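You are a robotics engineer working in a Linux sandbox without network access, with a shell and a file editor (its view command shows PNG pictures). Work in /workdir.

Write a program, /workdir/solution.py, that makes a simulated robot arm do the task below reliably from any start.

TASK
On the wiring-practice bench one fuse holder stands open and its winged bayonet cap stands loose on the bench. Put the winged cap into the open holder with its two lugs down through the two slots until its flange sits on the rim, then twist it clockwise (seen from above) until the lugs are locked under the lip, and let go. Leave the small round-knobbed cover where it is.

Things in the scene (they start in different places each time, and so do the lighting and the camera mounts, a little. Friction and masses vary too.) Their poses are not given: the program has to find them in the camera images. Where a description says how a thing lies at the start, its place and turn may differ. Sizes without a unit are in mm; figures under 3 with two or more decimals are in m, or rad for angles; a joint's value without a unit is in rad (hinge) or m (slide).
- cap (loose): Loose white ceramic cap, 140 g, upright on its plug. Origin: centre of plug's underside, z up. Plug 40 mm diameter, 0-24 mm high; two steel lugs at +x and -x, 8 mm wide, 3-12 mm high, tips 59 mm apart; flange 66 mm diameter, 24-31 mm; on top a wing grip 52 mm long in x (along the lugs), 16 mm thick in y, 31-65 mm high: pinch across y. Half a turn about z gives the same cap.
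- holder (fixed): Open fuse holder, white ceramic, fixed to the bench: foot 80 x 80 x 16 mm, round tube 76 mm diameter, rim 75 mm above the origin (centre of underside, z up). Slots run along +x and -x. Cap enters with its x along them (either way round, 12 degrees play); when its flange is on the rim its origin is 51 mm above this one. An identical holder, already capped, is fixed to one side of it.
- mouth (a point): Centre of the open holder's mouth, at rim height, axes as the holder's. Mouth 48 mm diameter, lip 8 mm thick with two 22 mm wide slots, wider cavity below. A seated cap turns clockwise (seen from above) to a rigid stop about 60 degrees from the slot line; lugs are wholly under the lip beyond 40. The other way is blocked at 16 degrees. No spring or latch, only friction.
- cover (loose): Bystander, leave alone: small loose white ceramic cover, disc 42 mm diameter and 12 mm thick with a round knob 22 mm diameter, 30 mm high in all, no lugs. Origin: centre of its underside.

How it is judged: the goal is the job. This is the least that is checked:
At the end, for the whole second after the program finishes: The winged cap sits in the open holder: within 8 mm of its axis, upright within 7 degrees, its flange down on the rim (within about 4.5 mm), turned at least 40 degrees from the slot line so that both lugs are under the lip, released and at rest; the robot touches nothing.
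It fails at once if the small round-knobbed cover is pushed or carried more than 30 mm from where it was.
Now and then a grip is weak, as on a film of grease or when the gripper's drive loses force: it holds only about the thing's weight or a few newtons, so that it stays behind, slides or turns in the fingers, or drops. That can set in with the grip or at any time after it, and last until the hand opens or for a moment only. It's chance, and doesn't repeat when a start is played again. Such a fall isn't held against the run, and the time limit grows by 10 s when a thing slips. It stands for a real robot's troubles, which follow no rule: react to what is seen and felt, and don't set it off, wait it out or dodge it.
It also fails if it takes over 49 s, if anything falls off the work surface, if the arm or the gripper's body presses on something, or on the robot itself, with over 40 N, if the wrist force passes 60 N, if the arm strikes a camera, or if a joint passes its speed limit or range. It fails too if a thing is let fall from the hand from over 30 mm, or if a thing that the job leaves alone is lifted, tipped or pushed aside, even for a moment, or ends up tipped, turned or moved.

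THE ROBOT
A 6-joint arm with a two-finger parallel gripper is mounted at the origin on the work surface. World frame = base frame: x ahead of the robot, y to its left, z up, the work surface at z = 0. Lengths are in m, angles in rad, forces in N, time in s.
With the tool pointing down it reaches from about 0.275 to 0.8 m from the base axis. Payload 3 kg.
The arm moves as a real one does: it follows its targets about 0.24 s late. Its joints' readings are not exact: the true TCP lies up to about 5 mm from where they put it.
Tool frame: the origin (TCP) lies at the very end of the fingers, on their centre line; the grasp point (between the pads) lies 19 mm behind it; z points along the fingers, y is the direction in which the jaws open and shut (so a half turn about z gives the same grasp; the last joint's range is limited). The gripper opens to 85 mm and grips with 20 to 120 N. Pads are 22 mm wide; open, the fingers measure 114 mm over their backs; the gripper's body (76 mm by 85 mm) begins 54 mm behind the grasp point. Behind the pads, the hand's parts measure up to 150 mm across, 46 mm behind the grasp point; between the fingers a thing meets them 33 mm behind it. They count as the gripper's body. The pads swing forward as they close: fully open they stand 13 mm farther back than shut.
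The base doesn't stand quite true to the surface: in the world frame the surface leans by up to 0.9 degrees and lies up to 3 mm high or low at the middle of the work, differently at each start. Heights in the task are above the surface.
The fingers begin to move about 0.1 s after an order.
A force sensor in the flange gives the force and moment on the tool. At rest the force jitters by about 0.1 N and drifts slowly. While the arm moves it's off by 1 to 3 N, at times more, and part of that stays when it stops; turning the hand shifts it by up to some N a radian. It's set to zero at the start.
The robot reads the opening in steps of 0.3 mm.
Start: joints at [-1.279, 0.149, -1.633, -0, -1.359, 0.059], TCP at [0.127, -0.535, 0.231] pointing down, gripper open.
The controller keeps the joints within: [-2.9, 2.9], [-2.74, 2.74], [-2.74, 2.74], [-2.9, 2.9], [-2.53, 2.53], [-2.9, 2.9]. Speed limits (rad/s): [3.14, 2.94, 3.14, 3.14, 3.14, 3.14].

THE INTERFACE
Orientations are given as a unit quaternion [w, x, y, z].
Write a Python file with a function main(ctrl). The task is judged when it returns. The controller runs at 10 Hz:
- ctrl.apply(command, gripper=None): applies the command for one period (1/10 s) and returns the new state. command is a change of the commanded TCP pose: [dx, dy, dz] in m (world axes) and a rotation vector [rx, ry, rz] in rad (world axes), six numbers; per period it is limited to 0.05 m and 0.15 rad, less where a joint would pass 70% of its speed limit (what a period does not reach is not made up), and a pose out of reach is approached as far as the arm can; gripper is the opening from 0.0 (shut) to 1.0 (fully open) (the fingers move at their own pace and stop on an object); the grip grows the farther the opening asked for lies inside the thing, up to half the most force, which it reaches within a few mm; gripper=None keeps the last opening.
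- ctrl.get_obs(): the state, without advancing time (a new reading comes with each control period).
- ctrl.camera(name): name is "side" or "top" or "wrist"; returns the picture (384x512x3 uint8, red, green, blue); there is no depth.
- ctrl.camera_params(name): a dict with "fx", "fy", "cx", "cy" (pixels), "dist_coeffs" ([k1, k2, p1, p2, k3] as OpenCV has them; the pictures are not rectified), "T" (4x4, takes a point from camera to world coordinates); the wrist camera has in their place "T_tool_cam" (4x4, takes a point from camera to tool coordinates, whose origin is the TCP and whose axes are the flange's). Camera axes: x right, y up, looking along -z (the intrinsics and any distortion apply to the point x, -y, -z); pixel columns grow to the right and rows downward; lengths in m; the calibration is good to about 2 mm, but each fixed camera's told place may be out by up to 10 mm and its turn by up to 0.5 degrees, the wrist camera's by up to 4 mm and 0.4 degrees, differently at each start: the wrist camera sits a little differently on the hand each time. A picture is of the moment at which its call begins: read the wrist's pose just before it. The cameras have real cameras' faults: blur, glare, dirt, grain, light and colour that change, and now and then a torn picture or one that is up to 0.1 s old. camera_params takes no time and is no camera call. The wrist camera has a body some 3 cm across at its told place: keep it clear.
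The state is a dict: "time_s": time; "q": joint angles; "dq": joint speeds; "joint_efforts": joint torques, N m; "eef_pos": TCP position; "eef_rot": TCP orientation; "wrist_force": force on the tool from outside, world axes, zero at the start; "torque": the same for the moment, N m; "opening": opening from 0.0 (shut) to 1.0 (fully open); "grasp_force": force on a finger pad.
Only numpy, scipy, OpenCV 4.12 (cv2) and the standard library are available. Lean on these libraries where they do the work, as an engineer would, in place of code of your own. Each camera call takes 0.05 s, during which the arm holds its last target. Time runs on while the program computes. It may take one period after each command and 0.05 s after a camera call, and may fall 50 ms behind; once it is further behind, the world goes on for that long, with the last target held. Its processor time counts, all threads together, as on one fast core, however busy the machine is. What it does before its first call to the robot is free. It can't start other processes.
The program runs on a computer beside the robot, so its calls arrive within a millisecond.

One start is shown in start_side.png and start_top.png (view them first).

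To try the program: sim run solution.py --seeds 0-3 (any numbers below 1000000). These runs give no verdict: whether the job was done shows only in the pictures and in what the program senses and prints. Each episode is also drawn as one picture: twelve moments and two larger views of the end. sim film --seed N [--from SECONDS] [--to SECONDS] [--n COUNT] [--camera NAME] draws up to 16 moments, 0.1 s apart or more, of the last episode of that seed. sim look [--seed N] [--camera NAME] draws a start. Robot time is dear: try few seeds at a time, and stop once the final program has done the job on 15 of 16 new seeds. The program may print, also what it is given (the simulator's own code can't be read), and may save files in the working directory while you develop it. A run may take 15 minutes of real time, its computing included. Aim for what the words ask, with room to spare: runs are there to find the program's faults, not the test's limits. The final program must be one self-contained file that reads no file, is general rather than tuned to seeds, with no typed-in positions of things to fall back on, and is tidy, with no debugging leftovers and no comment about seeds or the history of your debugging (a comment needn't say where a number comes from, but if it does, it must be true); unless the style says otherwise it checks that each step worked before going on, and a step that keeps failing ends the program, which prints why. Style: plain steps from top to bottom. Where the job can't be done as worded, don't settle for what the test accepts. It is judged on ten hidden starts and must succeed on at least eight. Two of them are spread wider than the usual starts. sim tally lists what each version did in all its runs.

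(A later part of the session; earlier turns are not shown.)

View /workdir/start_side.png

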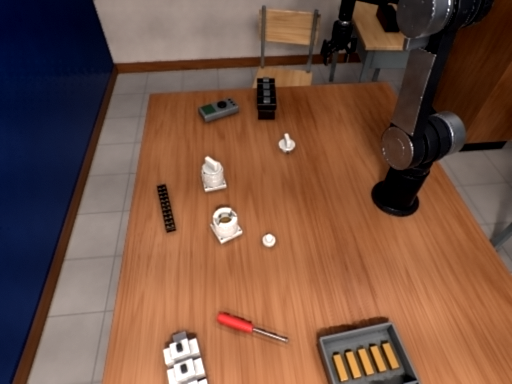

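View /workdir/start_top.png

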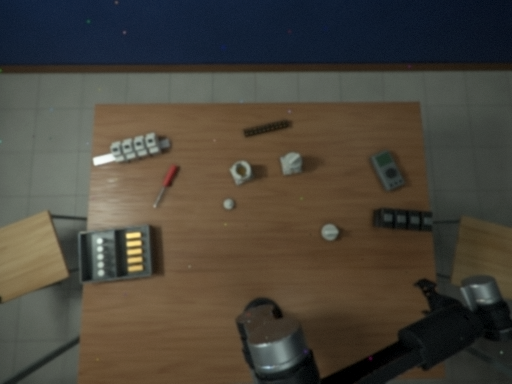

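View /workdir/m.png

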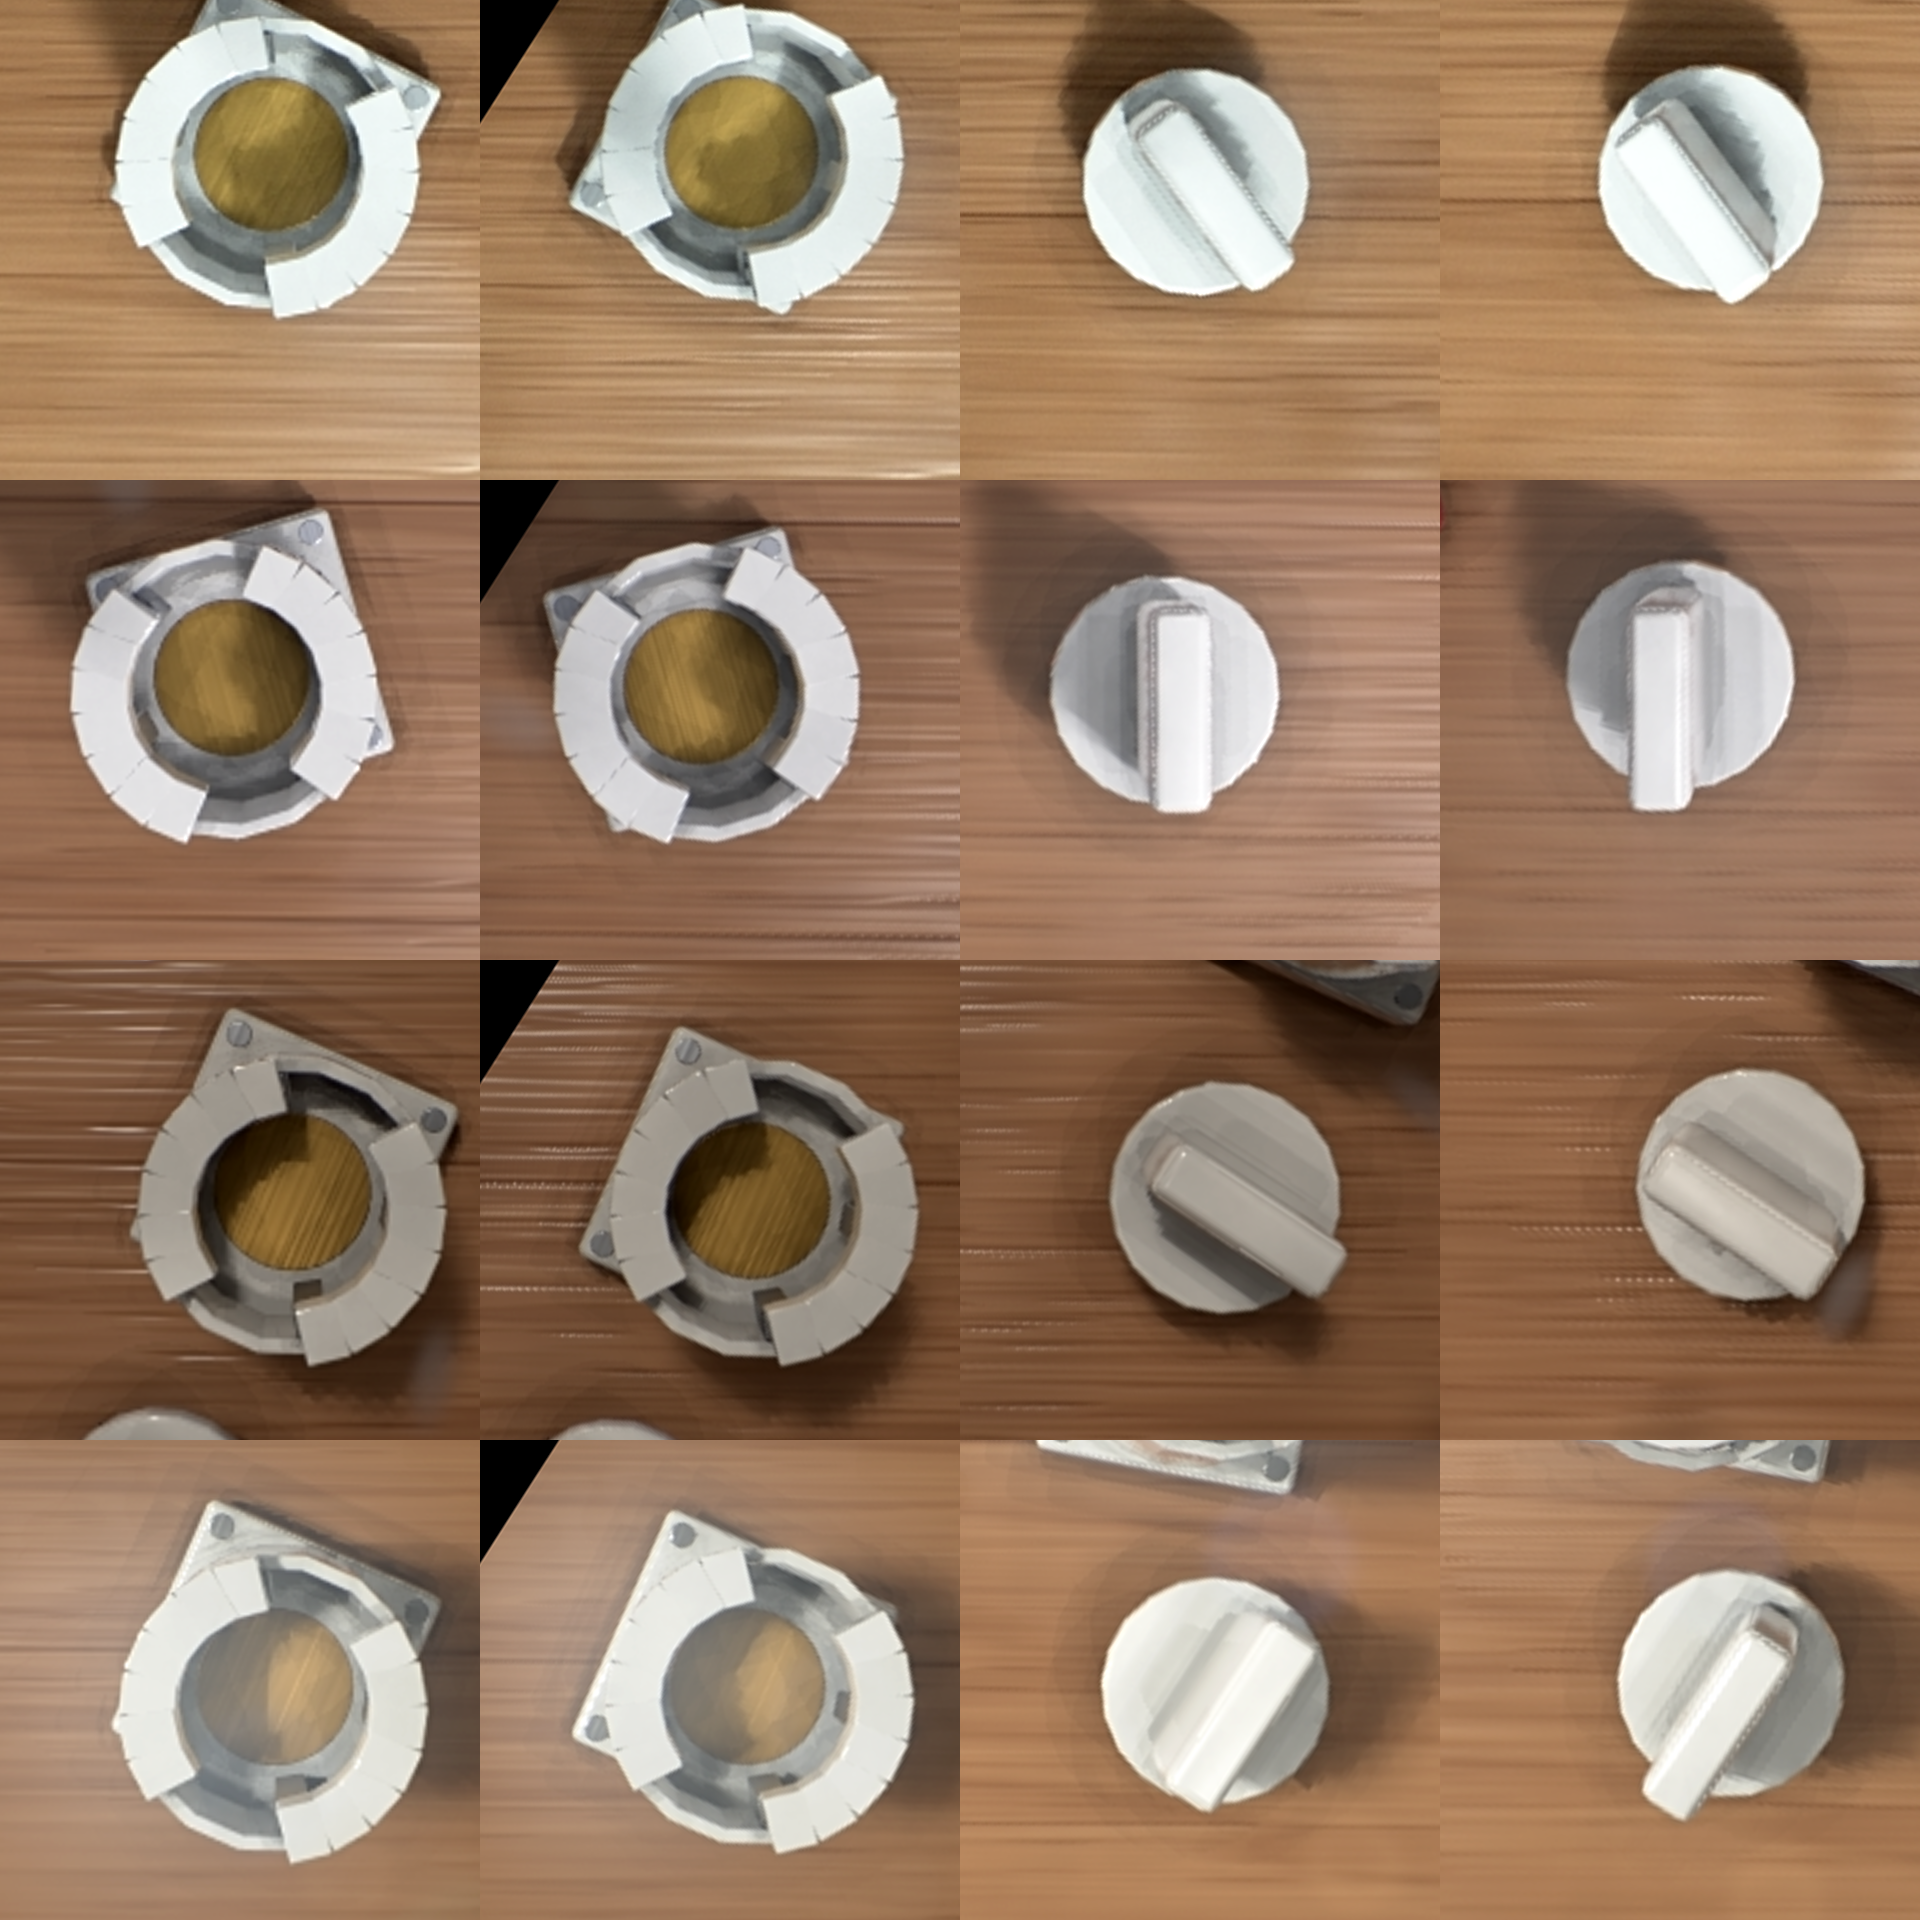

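```bash
cd /workdir; cat > fit.py <<'E'
import cv2,numpy as np,pickle,glob,time
from scipy.spatial.transform import Rotation as Rot
from scipy.optimize import minimize
from scipy.ndimage import map_coordinates
exec(open('top.py').read().split('STEP=')[0])
def arc(r,z,a,sign=1):
    d=np.c_[np.cos(a),np.sin(a),0*a]
    return np.c_[d*r+[0,0,z],sign*d]
def line(p,q,out,n):
    return np.c_[np.linspace(p,q,n),np.tile(out,(n,1))]
def both(*e):
    e=np.vstack(e);return np.vstack([e,e*[-1,-1,1,-1,-1,1]])
S=np.radians(27.5)
a=np.linspace(S+.05,np.pi-S-.05,24)
ends=[line([.026*np.cos(S)*s,.026*np.sin(S),.075],[.036*np.cos(S)*s,.036*np.sin(S),.075],[np.sin(S)*s,-np.cos(S),0],8) for s in(1,-1)]
LIP=both(arc(.038,.075,a),arc(.024,.075,a,-1),*ends)
FL=both(arc(.033,.031,np.arange(32)*np.pi/32))
WING=both(line([-.023,.0075,.065],[.023,.0075,.065],[0,1,0],24),line([.0255,-.005,.065],[.0255,.005,.065],[1,0,0],6))
CAP=np.vstack([FL,WING])
class View:
    def __init__(s,im,cam,o):
        T=np.eye(4);T[:3,:3]=Rot.from_quat(o['eef_rot'],scalar_first=True).as_matrix();T[:3,3]=o['eef_pos'];s.T=T@cam['T_tool_cam'];s.cam=cam
        s.im=im;s.b=cv2.GaussianBlur(np.log(im[...,2].astype(np.float32)+20),(0,0),0.7)
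    def contrast(s,E,poses,w):
        poses=np.atleast_2d(poses)
        R=Rot.from_euler('z',poses[:,3]).as_matrix()
        pts=np.vstack([E[:,:3]-w*E[:,3:],E[:,:3]+w*E[:,3:]])
        uv=project(pts@R.transpose(0,2,1)+poses[:,None,:3],s.cam,s.T)
        v=map_coordinates(s.b,[uv[...,1],uv[...,0]],order=1,mode='nearest')
        return v[:,:len(E)]-v[:,len(E):]
    def score(s,E,poses,w):
        d=s.contrast(E,poses,w)
        return (d/(abs(d)+.12)).mean(1)
def grid(*ax): return np.stack(np.meshgrid(*ax),-1).reshape(-1,len(ax))
def fit(v,E,ring,guess):
    g=np.arange(-.03,.031,.002)
    ps=guess+grid(g,g,[0],[0]);p=ps[v.score(ring,ps,.002).argmax()]
    g=[-.002,0,.002]
    ps=p+grid(g,g,[0],np.radians(np.arange(0,180,4)));p=ps[v.score(E,ps,.0015).argmax()]
    for w in(.0015,.0007):
        sc=np.array([.001,.001,.003,.03])
        r=minimize(lambda x:-v.score(E,p+x*sc,w)[0],np.zeros(4),method='Nelder-Mead',options=dict(initial_simplex=np.vstack([np.zeros(4),np.eye(4)]),xatol=.05,fatol=1e-3))
        p=p+r.x*sc
    return p,-r.fun
if __name__=='__main__':
  rows=[]
  A=np.arange(32)*np.pi/16
  for f in sorted(glob.glob('data/v_*')):
    d=pickle.load(open(f,'rb'));r=[]
    for tag,xy,o,im in d['views']:
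        t=time.process_time()
        v=View(im,d['cam'],o);E=LIP if tag=='holder' else CAP
        ring=np.vstack([arc(.038,.075,A),arc(.024,.075,A,-1)]) if tag=='holder' else FL
        p,s=fit(v,E,ring,np.r_[xy,0,0])
        print(tag,np.round(p[:3]*1000,1),np.round(np.degrees(p[3]),1),round(s,2),round(time.process_time()-t,3),np.round(v.score(WING,p,.0007),2))
        uv=project(E[:,:3]@Rot.from_euler('z',p[3]).as_matrix().T+p[:3],d['cam'],v.T)
        c=uv.mean(0).astype(int)-80;c=np.maximum(c,0)
        t=cv2.resize(im[c[1]:c[1]+160,c[0]:c[0]+160,::-1],None,fx=3,fy=3,interpolation=cv2.INTER_CUBIC)
        for u in uv: cv2.circle(t,tuple(np.round((u-c+.5)*3-.5).astype(int)),1,(0,0,255),-1)
        r.append(t)
    rows.append(np.hstack(r))
  cv2.imwrite('m.png',np.vstack(rows))
E
python3 fit.py
```

View /workdir/m.png

```text
holder [702.  117.5  -1.9] 152.7 0.72 0.082 [0.09]
holder [ 7.051e+02  1.162e+02 -7.000e-01] 153.0 0.68 0.071 [-0.01]
cap [ 435.4 -247.5   -7.3] 35.6 0.65 0.063 [0.54]
cap [ 431.2 -244.4   -7.1] 36.5 0.65 0.063 [0.5]
holder [681.4 139.9   0.9] 15.9 0.74 0.053 [0.19]
holder [6.810e+02 1.395e+02 1.000e-01] 16.2 0.74 0.063 [0.17]
cap [508.5 209.   -2.4] 0.5 0.61 0.061 [0.48]
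cap [508.8 210.3  -2.5] 0.5 0.64 0.063 [0.55]
holder [624.8  75.2   2.6] 156.2 0.74 0.065 [0.35]
holder [624.8  77.5   2.8] 156.6 0.73 0.072 [0.12]
cap [523.1 117.8   1.1] 56.7 0.73 0.068 [0.68]
cap [522.1 114.8  -1.9] 55.2 0.68 0.07 [0.57]
holder [620.  137.    2.3] 156.2 0.66 0.065 [0.07]
holder [622.  135.9   2.4] 155.7 0.61 0.076 [0.02]
cap [ 548.2 -130.    -4.5] 145.5 0.67 0.075 [0.53]
cap [ 545.8 -127.1   -3.7] 147.2 0.67 0.072 [0.62]
```

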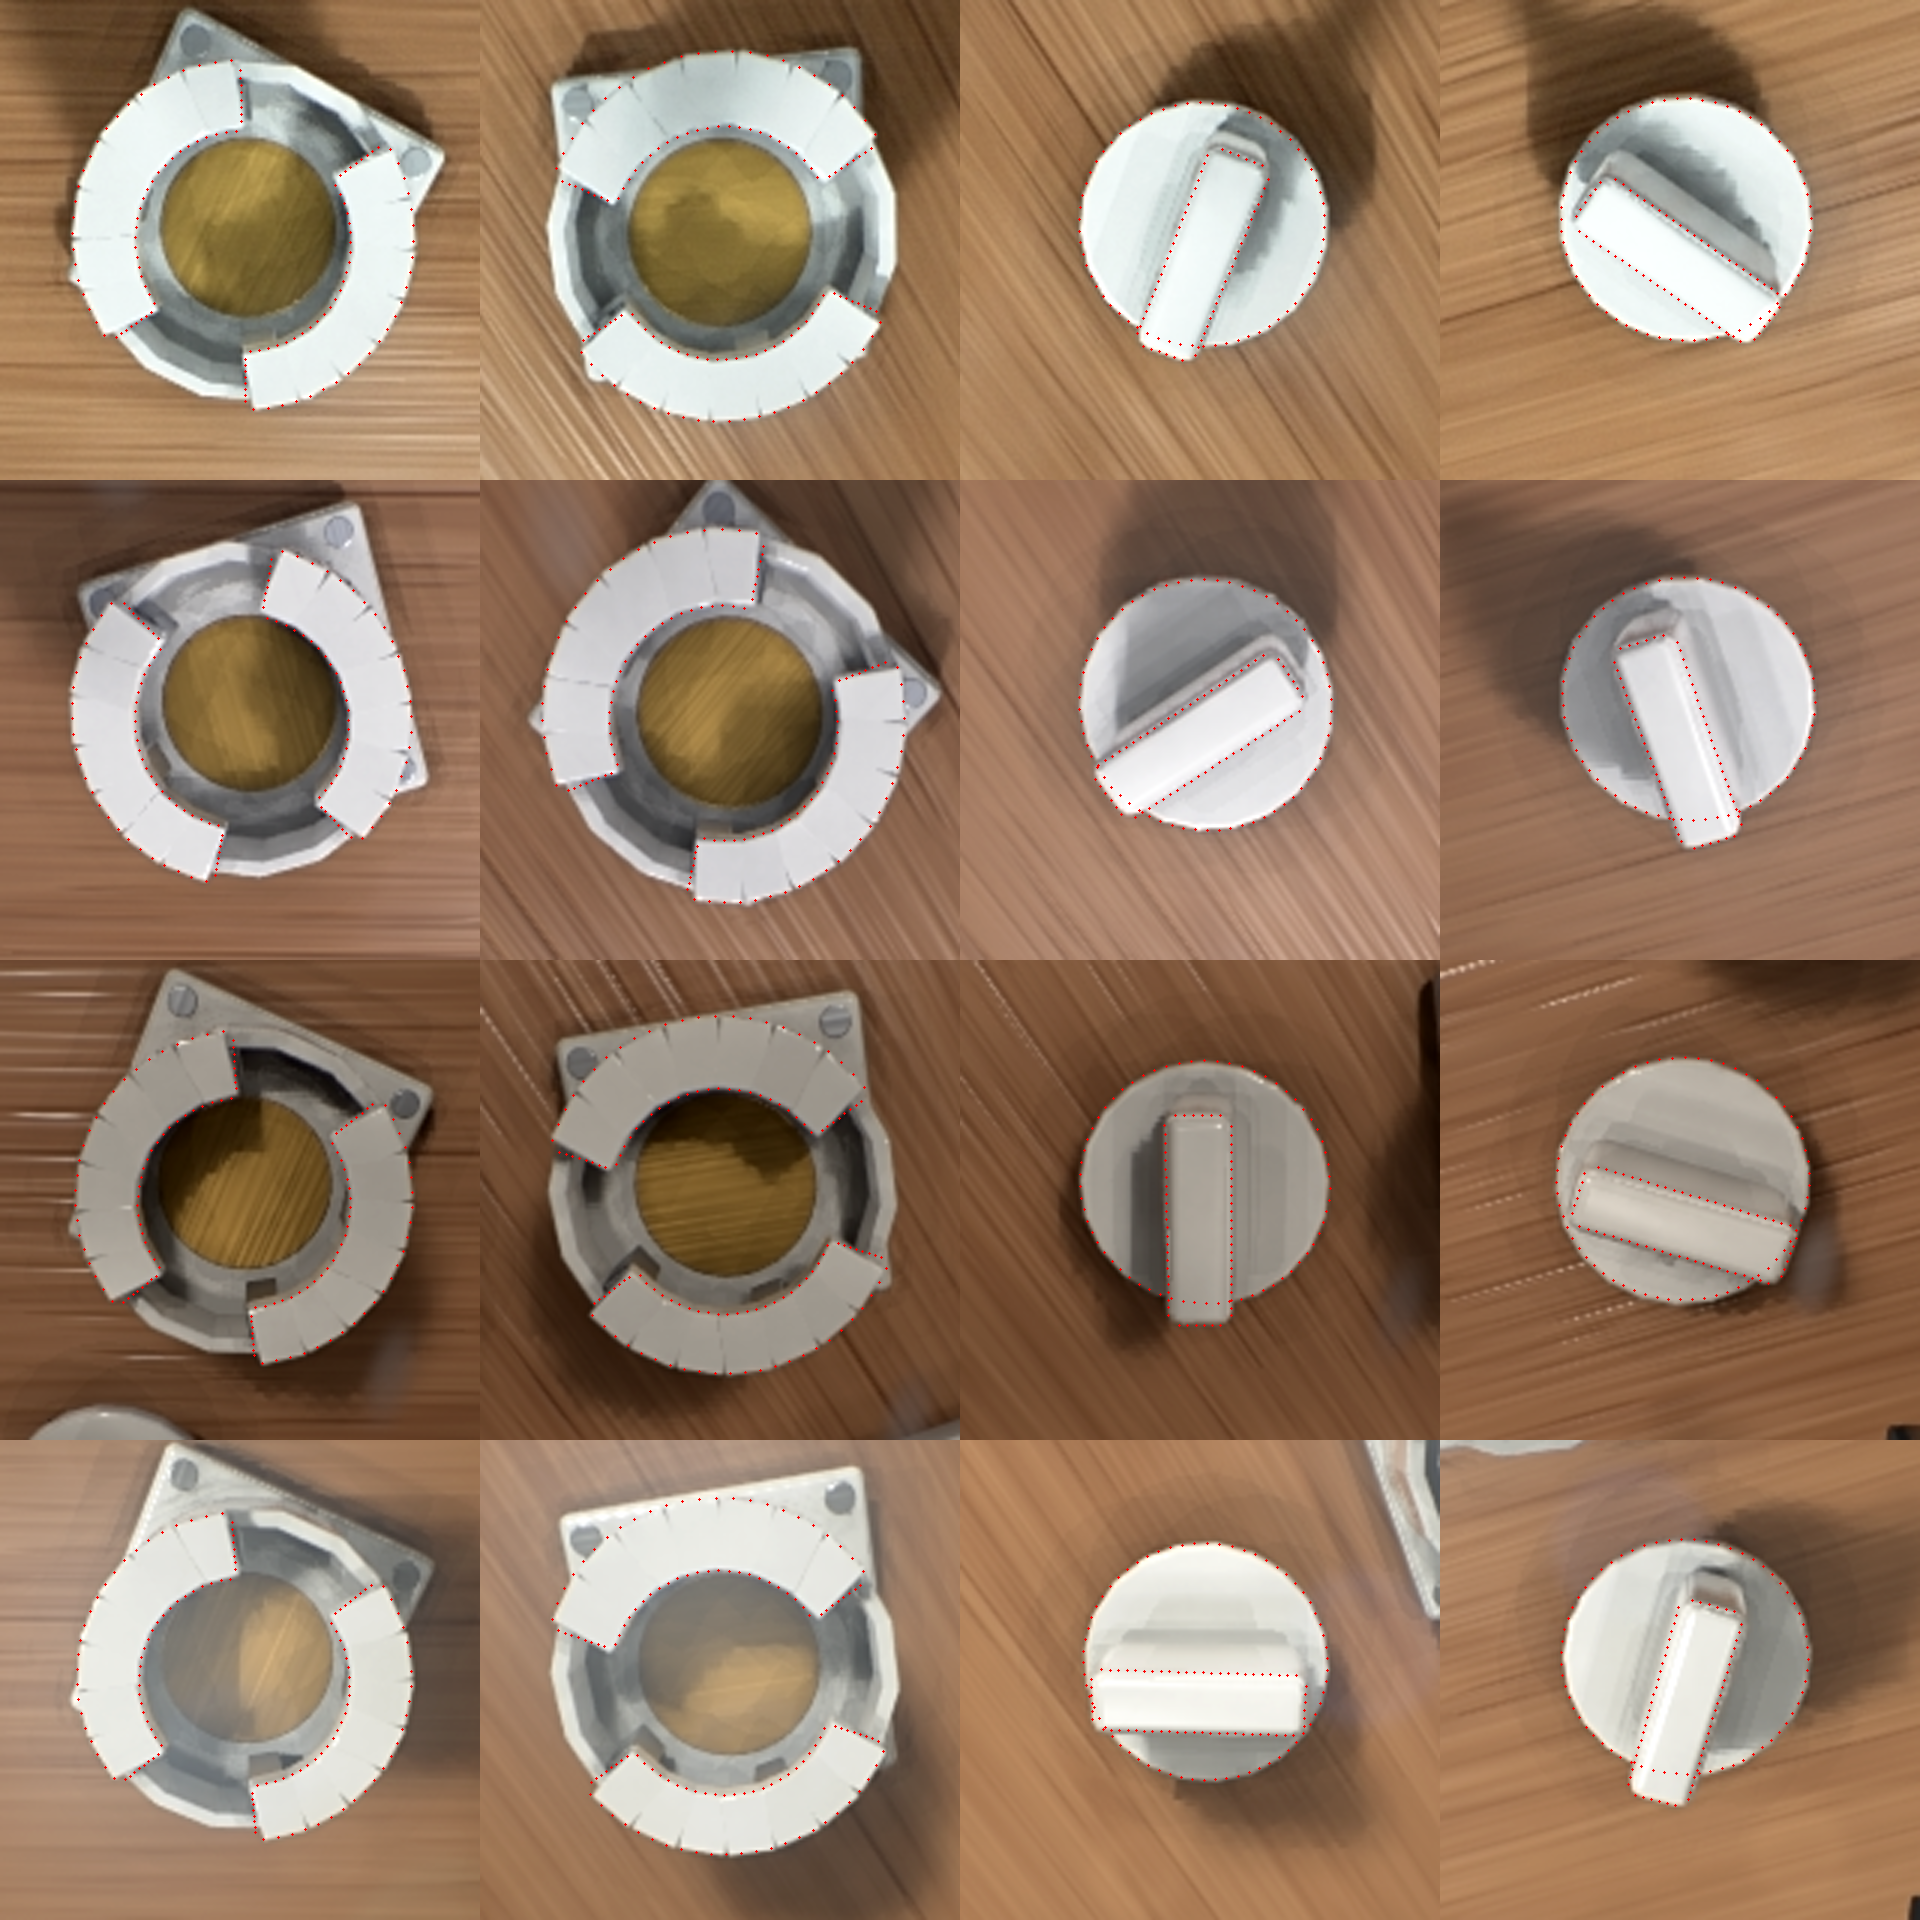

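```bash
cd /workdir; cat > probe2.py <<'E'
import numpy as np, cv2, pickle, time
from scipy.spatial.transform import Rotation as Rot
src=open('top.py').read().split('tiles=[]')[0]
F={'__name__':'x'};exec(open('fit.py').read(),F)
def down(yaw): return Rot.from_euler('z',yaw)*Rot.from_euler('x',np.pi)
def main(ctrl):
    np.set_printoptions(precision=3,suppress=True)
    g={};exec(src,g);g['P']=ctrl.camera_params('top')
    im=ctrl.camera('top');w=g['white'](im).astype(np.float32);ring=g['ring']
    wc=g['plan'](w,0.03);wh=g['plan'](w,0.075)
    cap=g['peaks'](np.minimum(ring(wc,0,0.02),ring(wc,0.022,0.031))-2*ring(wc,0.038,0.05))[0]
    hol=g['peaks'](ring(wh,0.026,0.036)-ring(wh,0,0.014)-ring(wh,0.06,0.075))[0]
    o=ctrl.get_obs();S=dict(p=o['eef_pos'].copy(),R=Rot.from_quat(o['eef_rot'],scalar_first=True))
    log=[];views=[];cam=ctrl.camera_params('wrist')
    def step(c,gr=None,pr=False):
        c=np.array(c,float);S['p']=S['p']+c[:3];S['R']=Rot.from_rotvec(c[3:])*S['R']
        o=ctrl.apply(c,gr);log.append((S['p'],o))
        if pr: print(round(o['time_s'],1),'z',round(S['p'][2]*1000,1),np.round((o['eef_pos']-S['p'])*1000,1),'yaw',round(np.degrees(Rot.from_quat(o['eef_rot'],scalar_first=True).as_euler('ZYX')[0]),1),'F',np.round(o['wrist_force'],1),'T',o['torque'],round(o['opening']*85,1),round(o['grasp_force'],1))
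        return o
    def move(p,yaw,v=0.4,settle=5,gr=None,pr=False):
        p=np.array(p);d=p-S['p'];r=(down(yaw)*S['R'].inv()).as_rotvec()
        n=int(np.ceil(max(np.linalg.norm(d)/v*15,np.linalg.norm(r)/0.14*1.5,3)))
        s=np.linspace(0,1,n+1);s=np.diff(s*s*(3-2*s))
        for k in list(s)+[0]*settle: step(np.r_[d*k,r*k],gr,pr)
    def snap(tag):
        o=ctrl.get_obs();im=ctrl.camera('wrist');views.append((tag,None,o,im));return F['View'](im,cam,o)
    def view(tag,xy,yaw,z,back,gr=None):
        move([xy[0]-back*np.cos(yaw),xy[1]-back*np.sin(yaw),z],yaw,gr=gr)
        return snap(tag)
    A=np.arange(32)*np.pi/16;RING=np.vstack([F['arc'](.038,.075,A),F['arc'](.024,.075,A,-1)])
    near=lambda a,b:b+(a-b+np.pi/2)%np.pi-np.pi/2
    h,s=F['fit'](view('holder',hol,0,0.16,0.04),F['LIP'],RING,np.r_[hol[:2],0,0]);print(h,s)
    c,s=F['fit'](view('cap',cap,0,0.15,0.02,0.5),F['CAP'],F['FL'],np.r_[cap[:2],0,0]);print(c,s)
    yaw=near(c[3],0)
    c,s=F['fit'](view('cap',c,yaw,0.10,0.0),F['CAP'],F['FL'],np.r_[c[:2],0,0]);print(c,s)
    yaw=near(c[3],yaw)
    move(c[:3]+[0,0,0.043],yaw,v=.15,pr=True);snap('open')
    for i in range(8): step([0]*6,0,True)
    snap('closed')
    move(np.r_[c[:2],0.175],yaw,v=.25,pr=True);snap('held')
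    yaw=near(h[3],0.3)
    h,s=F['fit'](view('holder',h,yaw,0.15,0.085),F['LIP'],RING,np.r_[h[:2],0,0]);print(h,s)
    yaw=near(h[3],yaw)
    move(h[:3]+[0,0,0.043+0.085],yaw,v=.15);snap('above')
    f0=ctrl.get_obs()['wrist_force']
    for i in range(60):
        o=step([0,0,-0.002 if i<13 else -0.0005,0,0,0],None,True)
        if o['wrist_force'][2]-f0[2]>5: break
    for i in range(5): step([0]*6,None,True)
    for i in range(3): step([0,0,.0005,0,0,0],None,True)
    snap('seated')
    if S['p'][2]<h[2]+0.043+0.058:
        t0=ctrl.get_obs()['torque'][2]
        for i in range(40):
            o=step([0,0,0,0,0,-.08 if i<10 else -.015],None,True)
            if abs(o['torque'][2]-t0)>0.4: break
        for i in range(4): step([0]*6,None,True)
    snap('turned')
    for i in range(6): step([0]*6,0.5,True)
    yaw=S['R'].as_euler('ZYX')[0]
    view('end',h,yaw,0.16,0);view('end',h,yaw,0.2,0.02)
    pickle.dump(dict(views=views,cam=cam,log=log,h=h),open('data/w_%d_%d.pkl'%(cap[0]*1000,cap[1]*1000),'wb'))
E
sim run probe2.py --seeds 3
python3 -c "
import cv2,numpy as np,pickle,glob
v=[v[3][...,::-1] for v in pickle.load(open(glob.glob('data/w_*')[0],'rb'))['views']]
cv2.imwrite('m.png',np.vstack([np.hstack(v[i:i+4]) for i in (0,4,8)]))"
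```

View /workdir/m.png

```text
seed 3: ran (22.75 s)
  peaks (forces smoothed over 0.04 s; joint_speed as a share of its limit): {'wrist_N': 36.25, 'joint_speed': 0.35}
  printed:
    [ 0.558 -0.093  0.001  0.082] 0.7457503080368042
    [ 0.541  0.065 -0.003  0.542] 0.6659185886383057
    [ 0.542  0.065 -0.001  0.509] 0.731677234172821
    5.3 z 95.7 [-0.4  1.7  5. ] yaw 31.2 F [-1.9 -0.4 -1. ] T [-0.007  0.022  0.001] 42.4 0.0
    5.4 z 84.9 [ 0.1  1.5 14.8] yaw 31.1 F [-2.  -0.5 -0.2] T [-0.006  0.038 -0.003] 42.4 0.0
    5.5 z 70.8 [ 2.   1.1 25.5] yaw 31.1 F [-2.3 -1.  -0.6] T [-0.02   0.046 -0.   ] 42.4 0.0
    5.6 z 56.8 [ 4.2  0.9 32.1] yaw 30.7 F [-1.3 -0.8  0.1] T [-0.02   0.009 -0.007] 42.4 0.0
    5.7 z 46.0 [ 2.9  0.4 29.8] yaw 30.3 F [-2.1  0.4  0.4] T [0.001 0.015 0.023] 42.4 0.0
    5.8 z 41.7 [ 1.1 -0.1 20.4] yaw 29.9 F [-1.9 -0.9 -1.1] T [-0.023  0.022  0.   ] 42.4 0.0
    5.9 z 41.7 [ 0.3 -0.3 10.1] yaw 29.6 F [-2.7 -0.1 -1.1] T [-0.01   0.032  0.012] 42.4 0.0
    6.0 z 41.7 [ 0.  -0.4  4.6] yaw 29.4 F [-2.5 -0.3 -0.9] T [0.006 0.021 0.003] 42.4 0.0
    6.1 z 41.7 [ 0.2 -0.4  2.5] yaw 29.3 F [-1.7 -0.3 -0.4] T [-0.003  0.023  0.011] 42.4 0.0
    6.2 z 41.7 [ 0.4 -0.3  1.7] yaw 29.2 F [-1.8 -0.3  0.1] T [0.008 0.019 0.004] 42.4 0.0
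    6.3 z 41.7 [ 0.3 -0.3  1.3] yaw 29.2 F [-1.7 -0.6  0.3] T [-0.007  0.024  0.006] 42.4 0.0
    6.5 z 41.7 [ 0.3 -0.3  0.9] yaw 29.2 F [-1.9 -0.3  0.3] T [-0.001  0.024  0.003] 42.4 0.0
    6.5 z 41.7 [ 0.2 -0.4  0.8] yaw 29.2 F [-1.8 -0.2 -0. ] T [-0.003  0.01   0.01 ] 29.2 0.0
    6.7 z 41.7 [ 0.2 -0.4  0.8] yaw 29.2 F [-3.8  1.1 15. ] T [-0.045  0.24   0.011] 14.7 54.5
    6.8 z 41.7 [ 0.3 -0.3  0.8] yaw 29.2 F [-0.9  0.6 10.7] T [ 0.001 -0.179  0.002] 14.7 61.2
    6.8 z 41.7 [ 0.3 -0.3  0.8] yaw 29.2 F [-1.2  0.4 10.6] T [ 0.009 -0.164 -0.   ] 14.7 61.2
    7.0 z 41.7 [ 0.2 -0.3  0.8] yaw 29.2 F [-1.2  0.5 10.5] T [ 0.01  -0.159  0.005] 14.7 61.2
    7.0 z 41.7 [ 0.2 -0.3  0.8] yaw 29.2 F [-1.1  0.5 10.8] T [ 0.006 -0.177  0.008] 14.7 61.2
    7.2 z 41.7 [ 0.3 -0.3  0.8] yaw 29.2 F [-1.   0.4 10.6] T [ 0.004 -0.162  0.024] 14.7 61.2
    7.3 z 46.2 [ 0.2 -0.3 -3.8] yaw 29.2 F [-1.   0.5 10.6] T [-0.004 -0.168 -0.005] 14.7 61.2
    7.4 z 58.5 [  0.2  -0.4 -16. ] yaw 29.2 F [-1.1  0.3 10.5] T [-0.015 -0.174  0.002] 14.7 61.2
    7.5 z 76.2 [ -0.9  -0.5 -32.9] yaw 29.2 F [-0.  -0.5 -2.1] T [-0.003 -0.08   0.009] 14.7 59.5
    7.6 z 97.3 [ -5.5  -1.4 -46.2] yaw 29.2 F [-2.7 -1.  -3.3] T [-0.023  0.068 -0.002] 14.7 59.5
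    7.7 z 119.4 [ -4.2  -1.1 -50.5] yaw 29.2 F [-2.1 -1.3 -2.8] T [0.001 0.013 0.002] 14.7 59.5
    7.8 z 140.4 [ -2.2  -0.8 -51. ] yaw 29.2 F [-2.  -2.4 -2.1] T [-0.003 -0.005 -0.006] 14.7 59.5
    7.9 z 158.2 [ -1.8  -0.7 -48.3] yaw 29.2 F [-2.7 -1.3 -1.2] T [-0.013  0.013 -0.001] 14.7 59.5
    8.0 z 170.4 [ -1.6  -0.6 -40.8] yaw 29.2 F [-2.5 -0.8 -2.3] T [-0.005  0.024 -0.01 ] 14.7 59.5
    8.1 z 175.0 [ -1.3  -0.6 -28.1] yaw 29.2 F [-1.6 -0.7 -2.1] T [-0.015  0.02   0.011] 14.7 59.5
    8.2 z 175.0 [ -0.9  -0.5 -14.8] yaw 29.2 F [-2.6 -1.2 -2.3] T [-0.026  0.03  -0.001] 14.7 59.5
    8.3 z 175.0 [-0.4 -0.4 -6.7] yaw 29.2 F [-2.2 -0.6 -1.2] T [-0.019  0.019 -0.004] 14.7 59.5
    8.4 z 175.0 [-0.3 -0.4 -3.1] yaw 29.2 F [-1.9 -1.5 -2.2] T [-0.017  0.019 -0.006] 14.7 59.5
    8.5 z 175.0 [-0.4 -0.4 -1.6] yaw 29.2 F [-2.3 -0.7 -2.9] T [0.002 0.019 0.003] 14.7 59.5
    8.6 z 175.0 [-0.3 -0.4 -0.7] yaw 29.2 F [-1.8 -0.3 -3. ] T [-0.001  0.031 -0.003] 14.7 59.5
    [ 0.559 -0.093  0.001  0.08 ] 0.7385952472686768
    11.4 z 127.3 [-0.2 -0.3  2.7] yaw 4.6 F [-2.1 -0.1 -2.5] T [ 0.004  0.032 -0.017] 14.7 59.6
    11.6 z 125.3 [-0.  -0.3  4.2] yaw 4.6 F [-2.2 -0.5 -2.5] T [-0.003  0.029 -0.017] 14.7 59.6
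    11.7 z 123.3 [ 0.8 -0.3  5.3] yaw 4.6 F [-1.8 -0.2 -2.2] T [-0.001  0.022  0.003] 14.7 59.5
    11.8 z 121.3 [ 1.5 -0.4  6.2] yaw 4.6 F [-1.9 -0.4 -2.6] T [ 0.003  0.032 -0.011] 14.7 59.5
    11.8 z 119.3 [ 2.3 -0.5  7. ] yaw 4.6 F [-1.8 -0.3 -2.5] T [-0.     0.015 -0.   ] 14.7 59.5
    11.9 z 117.3 [ 3.  -0.6  7.7] yaw 4.6 F [-0.8  0.2 -2. ] T [ 0.008 -0.012  0.006] 14.7 59.5
    12.1 z 115.3 [ 2.2 -0.5  7. ] yaw 4.6 F [-1.9 -0.5 -2.1] T [-0.011  0.023 -0.004] 14.7 59.5
    12.2 z 113.3 [ 1.1 -0.4  6. ] yaw 4.6 F [-1.5 -0.2 -2.2] T [-0.008  0.015 -0.009] 14.7 59.5
    12.2 z 111.3 [ 0.6 -0.3  5.6] yaw 4.6 F [-1.3 -0.5 -1.8] T [ 0.001  0.013 -0.009] 14.7 59.5
    12.3 z 109.3 [ 0.4 -0.3  5.4] yaw 4.6 F [-1.5 -0.2 -1.9] T [-0.012  0.022 -0.014] 14.7 59.5
    12.4 z 107.3 [ 0.3 -0.3  5.3] yaw 4.6 F [-1.5 -0.4 -1.9] T [-0.009  0.027 -0.   ] 14.7 59.5
    12.6 z 105.3 [ 0.2 -0.3  5.2] yaw 4.6 F [-1.9  0.  -2. ] T [-0.002  0.017  0.   ] 14.7 59.5
    12.7 z 103.3 [ 0.1 -0.3  5.1] yaw 4.6 F [-1.5 -0.5 -2.2] T [-0.008  0.015  0.01 ] 14.7 59.5
    12.8 z 102.8 [ 0.1 -0.3  3.6] yaw 4.6 F [-1.7 -0.8 -2.1] T [ 0.     0.017 -0.006] 14.7 59.5
    12.8 z 102.3 [-0.  -0.3  2.5] yaw 4.6 F [-1.9 -0.2 -1.9] T [-0.002  0.008 -0.005] 14.7 59.5
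    12.9 z 101.8 [ 0.  -0.3  2. ] yaw 4.6 F [-1.3  0.  -2.4] T [0.009 0.015 0.008] 14.7 59.5
    13.1 z 101.3 [ 0.  -0.3  1.9] yaw 4.6 F [-1.6  0.1 -2.3] T [-0.004  0.027 -0.006] 14.7 59.5
    13.2 z 100.8 [ 0.  -0.3  1.8] yaw 4.6 F [-1.6 -0.1 -2.3] T [-0.004  0.017 -0.005] 14.7 59.5
    13.2 z 100.3 [ 0.1 -0.3  1.8] yaw 4.6 F [-1.7 -0.3 -2.1] T [0.006 0.031 0.003] 14.7 59.5
    13.3 z 99.8 [ 0.1 -0.3  1.8] yaw 4.6 F [-1.7 -0.3 -2. ] T [ 0.003  0.012 -0.015] 14.7 59.5
    13.4 z 99.3 [ 0.1 -0.3  1.8] yaw 4.6 F [-1.7 -0.1 -2.3] T [ 0.006  0.035 -0.014] 14.7 59.5
    13.6 z 98.8 [ 0.  -0.3  1.7] yaw 4.6 F [-1.5  0.2 -2.2] T [0.01  0.016 0.01 ] 14.7 59.5
    13.7 z 98.3 [ 0.  -0.3  1.7] yaw 4.6 F [-0.9  0.3 -2.3] T [-0.     0.013 -0.01 ] 14.7 59.5
    13.8 z 97.8 [ 0.  -0.3  1.7] yaw 4.6 F [-1.8 -0.3 -1.7] T [ 0.007  0.02  -0.004] 14.7 59.5
    13.8 z 97.3 [ 0.  -0.3  1.7] yaw 4.6 F [-1.6 -0.4 -1.9] T [ 0.004  0.01  -0.002] 14.7 59.5
    13.9 z 96.8 [ 0.  -0.3  1.7] yaw 4.6 F [-1.6  0.3 -1.8] T [0.002 0.012 0.002] 14.7 59.5
    14.1 z 96.3 [ 0.  -0.3  1.7] yaw 4.6 F [-1.8  0.2 -1.7] T [0.003 0.011 0.011] 14.7 59.5
    14.2 z 95.8 [ 0.1 -0.3  1.7] yaw 4.6 F [-1.9  0.3 -1.9] T [0.007 0.02  0.001] 14.7 59.5
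    14.2 z 95.3 [ 0.  -0.3  1.7] yaw 4.6 F [-1.7  0.3 -2. ] T [0.001 0.023 0.   ] 14.7 59.5
    14.3 z 94.8 [ 0.1 -0.3  1.7] yaw 4.6 F [-1.3 -0.2 -2.1] T [-0.003  0.016  0.003] 14.7 59.5
    14.4 z 94.3 [ 0.  -0.3  1.7] yaw 4.6 F [-1.7 -0.1 -2.2] T [-0.007  0.017 -0.017] 14.7 59.5
    14.6 z 93.8 [ 0.  -0.3  1.7] yaw 4.6 F [-2.  -0.1 -2.1] T [-0.002  0.021 -0.011] 14.7 59.5
    14.7 z 93.3 [ 0.1 -0.3  1.7] yaw 4.6 F [-2.2 -0.3 -2.2] T [-0.001  0.027 -0.006] 14.7 59.5
    14.8 z 92.8 [ 0.  -0.3  1.7] yaw 4.6 F [-2.3  0.4 -2.3] T [ 0.01   0.014 -0.001] 14.7 59.5
    14.8 z 92.3 [ 0.  -0.3  1.7] yaw 4.6 F [-2.3 -0.3 -1.9] T [0.003 0.034 0.005] 14.7 59.5
    14.9 z 91.8 [ 0.  -0.2  1.7] yaw 4.6 F [-2.   0.1 -2.1] T [ 0.002  0.025 -0.005] 14.7 59.5
    15.1 z 91.3 [ 0.1 -0.3  1.9] yaw 4.6 F [-3.5 -0.5  4.2] T [0.09  0.337 0.007] 14.7 60.4
    15.2 z 91.3 [ 0.1 -0.3  1.9] yaw 4.6 F [-3.8  0.2  7.5] T [ 0.142  0.412 -0.005] 14.7 60.7
    15.2 z 91.3 [ 0.1 -0.3  1.8] yaw 4.6 F [-4.3  0.4  9.8] T [ 0.156  0.508 -0.008] 14.7 61.0
    15.3 z 91.3 [ 0.1 -0.3  1.8] yaw 4.6 F [-4.4  0.3 10.7] T [ 0.167  0.516 -0.01 ] 14.7 61.1
    15.4 z 91.3 [ 0.  -0.3  1.8] yaw 4.6 F [-4.6  0.4 11.2] T [ 0.167  0.533 -0.008] 14.7 61.2
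    15.6 z 91.3 [ 0.1 -0.3  1.8] yaw 4.6 F [-4.5  0.4 11.2] T [ 0.171  0.538 -0.01 ] 14.7 61.2
    15.7 z 91.8 [ 0.1 -0.3  1.4] yaw 4.6 F [-4.3  0.4 11.3] T [ 0.177  0.547 -0.003] 14.7 61.2
    15.8 z 92.3 [ 0.1 -0.3  0.9] yaw 4.6 F [-4.4  0.3 11.4] T [ 0.18   0.54  -0.017] 14.7 61.2
    15.8 z 92.8 [ 0.1 -0.3  0.3] yaw 4.6 F [-4.5  0.5 11.5] T [ 0.191  0.548 -0.021] 14.7 61.2
    16.0 z 92.8 [ 0.1 -0.3  0.3] yaw 4.4 F [-3.3 -0.1 10.6] T [0.121 0.38  0.044] 14.7 61.4
    16.1 z 92.8 [ 0.1 -0.3  0.3] yaw 2.9 F [-2.1 -0.4  9.7] T [0.071 0.152 0.057] 14.7 61.3
    16.2 z 92.8 [ 0.1 -0.3  0.3] yaw -0.1 F [-1.7 -0.3 10.6] T [0.114 0.181 0.065] 14.7 61.3
    16.3 z 92.8 [ 0.1 -0.3  0.3] yaw -3.9 F [-2.  -0.8 11.4] T [0.177 0.252 0.055] 14.7 61.3
    16.4 z 92.8 [ 0.1 -0.3  0.4] yaw -8.1 F [-3.9 -0.8 12. ] T [0.289 0.426 0.078] 14.7 61.5
    16.5 z 92.8 [ 0.1 -0.3  0.3] yaw -12.5 F [-3.6 -0.2 12.7] T [0.346 0.429 0.071] 14.7 61.6
    16.6 z 92.8 [ 0.1 -0.3  0.3] yaw -17.1 F [-4.1  0.5 13.3] T [0.438 0.466 0.099] 14.7 61.8
    16.7 z 92.8 [ 0.1 -0.3  0.3] yaw -21.6 F [-3.6 -0.7 15.5] T [0.505 0.474 0.085] 14.7 61.9
    16.8 z 92.8 [ 0.2 -0.3  0.4] yaw -26.2 F [-3.6  0.4 15.2] T [0.566 0.513 0.089] 14.7 62.1
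    16.9 z 92.8 [ 0.1 -0.3  0.4] yaw -30.8 F [-4.2  1.4 17.5] T [0.63  0.524 0.111] 14.7 62.3
    17.0 z 92.8 [ 0.1 -0.3  0.4] yaw -35.2 F [-3.8  0.6 18.6] T [0.702 0.529 0.115] 14.7 62.5
    17.1 z 92.8 [ 0.1 -0.3  0.4] yaw -38.6 F [-3.9  1.1 19.7] T [0.741 0.538 0.119] 14.7 62.6
    17.2 z 92.8 [ 0.2 -0.3  0.5] yaw -40.7 F [-3.8  1.7 19.9] T [0.779 0.529 0.124] 14.7 62.7
    17.3 z 92.8 [ 0.1 -0.3  0.4] yaw -42.2 F [-4.1  0.8 20.1] T [0.797 0.552 0.124] 14.7 62.7
    17.4 z 92.8 [ 0.1 -0.3  0.4] yaw -43.4 F [-5.1  1.3 20.3] T [0.815 0.547 0.124] 14.7 62.7
    17.5 z 92.8 [ 0.2 -0.3  0.5] yaw -44.4 F [-4.5  1.  20.3] T [0.833 0.546 0.136] 14.7 62.8
    17.6 z 92.8 [ 0.2 -0.3  0.5] yaw -45.3 F [-4.1  1.3 20.9] T [0.842 0.536 0.124] 14.7 62.8
    17.7 z 92.8 [ 0.1 -0.3  0.4] yaw -46.2 F [-3.9  1.5 21.2] T [0.847 0.531 0.145] 14.7 62.8
    17.8 z 92.8 [ 0.1 -0.3  0.4] yaw -47.0 F [-4.2  1.4 21.6] T [0.86  0.537 0.136] 14.7 62.9
    17.9 z 92.8 [ 0.2 -0.3  0.5] yaw -47.9 F [-4.5  1.1 21.4] T [0.88  0.534 0.135] 14.7 62.9
    18.0 z 92.8 [ 0.2 -0.3  0.4] yaw -48.8 F [-4.1  1.3 21.7] T [0.885 0.545 0.128] 14.7 62.9
    18.1 z 92.8 [ 0.2 -0.3  0.5] yaw -49.6 F [-4.9  1.2 21.9] T [0.89  0.534 0.14 ] 14.7 62.9
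    18.2 z 92.8 [ 0.2 -0.3  0.5] yaw -50.5 F [-3.8  0.4 22.2] T [0.902 0.524 0.143] 14.7 63.0
    18.3 z 92.8 [ 0.2 -0.3  0.5] yaw -51.4 F [-3.6  1.4 22.3] T [0.9   0.531 0.146] 14.7 63.0
    18.4 z 92.8 [ 0.2 -0.3  0.4] yaw -52.2 F [-4.2  0.7 22.3] T [0.911 0.531 0.142] 14.7 63.0
    18.5 z 92.8 [ 0.2 -0.3  0.4] yaw -53.1 F [-4.   0.8 22.5] T [0.934 0.545 0.15 ] 14.7 63.0
    18.6 z 92.8 [ 0.1 -0.3  0.5] yaw -53.9 F [-6.7  1.1 24.5] T [0.818 1.075 0.289] 14.7 63.4
    18.7 z 92.8 [ 0.  -0.3  0.5] yaw -54.7 F [-11.6   0.3  27.8] T [0.567 1.927 0.419] 14.7 64.0
    18.8 z 92.8 [-0.  -0.4  0.5] yaw -55.5 F [-15.4  -2.1  31.3] T [0.159 2.814 0.601] 14.7 64.5
    18.9 z 92.8 [-0.1 -0.4  0.5] yaw -56.1 F [-15.   -4.   31.9] T [-0.195  2.755  0.735] 14.7 64.8
    19.0 z 92.8 [-0.2 -0.4  0.5] yaw -56.4 F [-16.   -4.7  31.5] T [-0.358  2.93   0.869] 14.7 65.1
    19.1 z 92.8 [-0.2 -0.4  0.5] yaw -56.5 F [-16.4  -5.   31.5] T [-0.406  3.     0.928] 14.7 65.3
    19.2 z 92.8 [-0.2 -0.4  0.5] yaw -56.6 F [-16.7  -5.1  31.6] T [-0.431  3.031  0.965] 14.7 65.5
    19.4 z 92.8 [-0.1 -0.2  0.2] yaw -56.8 F [-0.5 -0.4 -0. ] T [-0.006 -0.004 -0.004] 27.9 0.0
    19.4 z 92.8 [-0.1 -0.1  0.2] yaw -56.8 F [-0.4 -0.5 -0.1] T [-0.01   0.005 -0.002] 41.9 0.0
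    19.6 z 92.8 [-0.   0.   0.2] yaw -56.8 F [-0.2 -0.4 -0.5] T [-0.004  0.002 -0.003] 42.4 0.0
    19.6 z 92.8 [-0.1  0.   0.2] yaw -56.8 F [-0.1 -0.5 -0.2] T [0.005 0.004 0.001] 42.4 0.0
    19.8 z 92.8 [-0.   0.1  0.2] yaw -56.8 F [-0.3 -0.3 -0.3] T [0.001 0.002 0.009] 42.4 0.0
seed 3 drawn, picture: /workdir/pics/film_6_3.png
1 run
```

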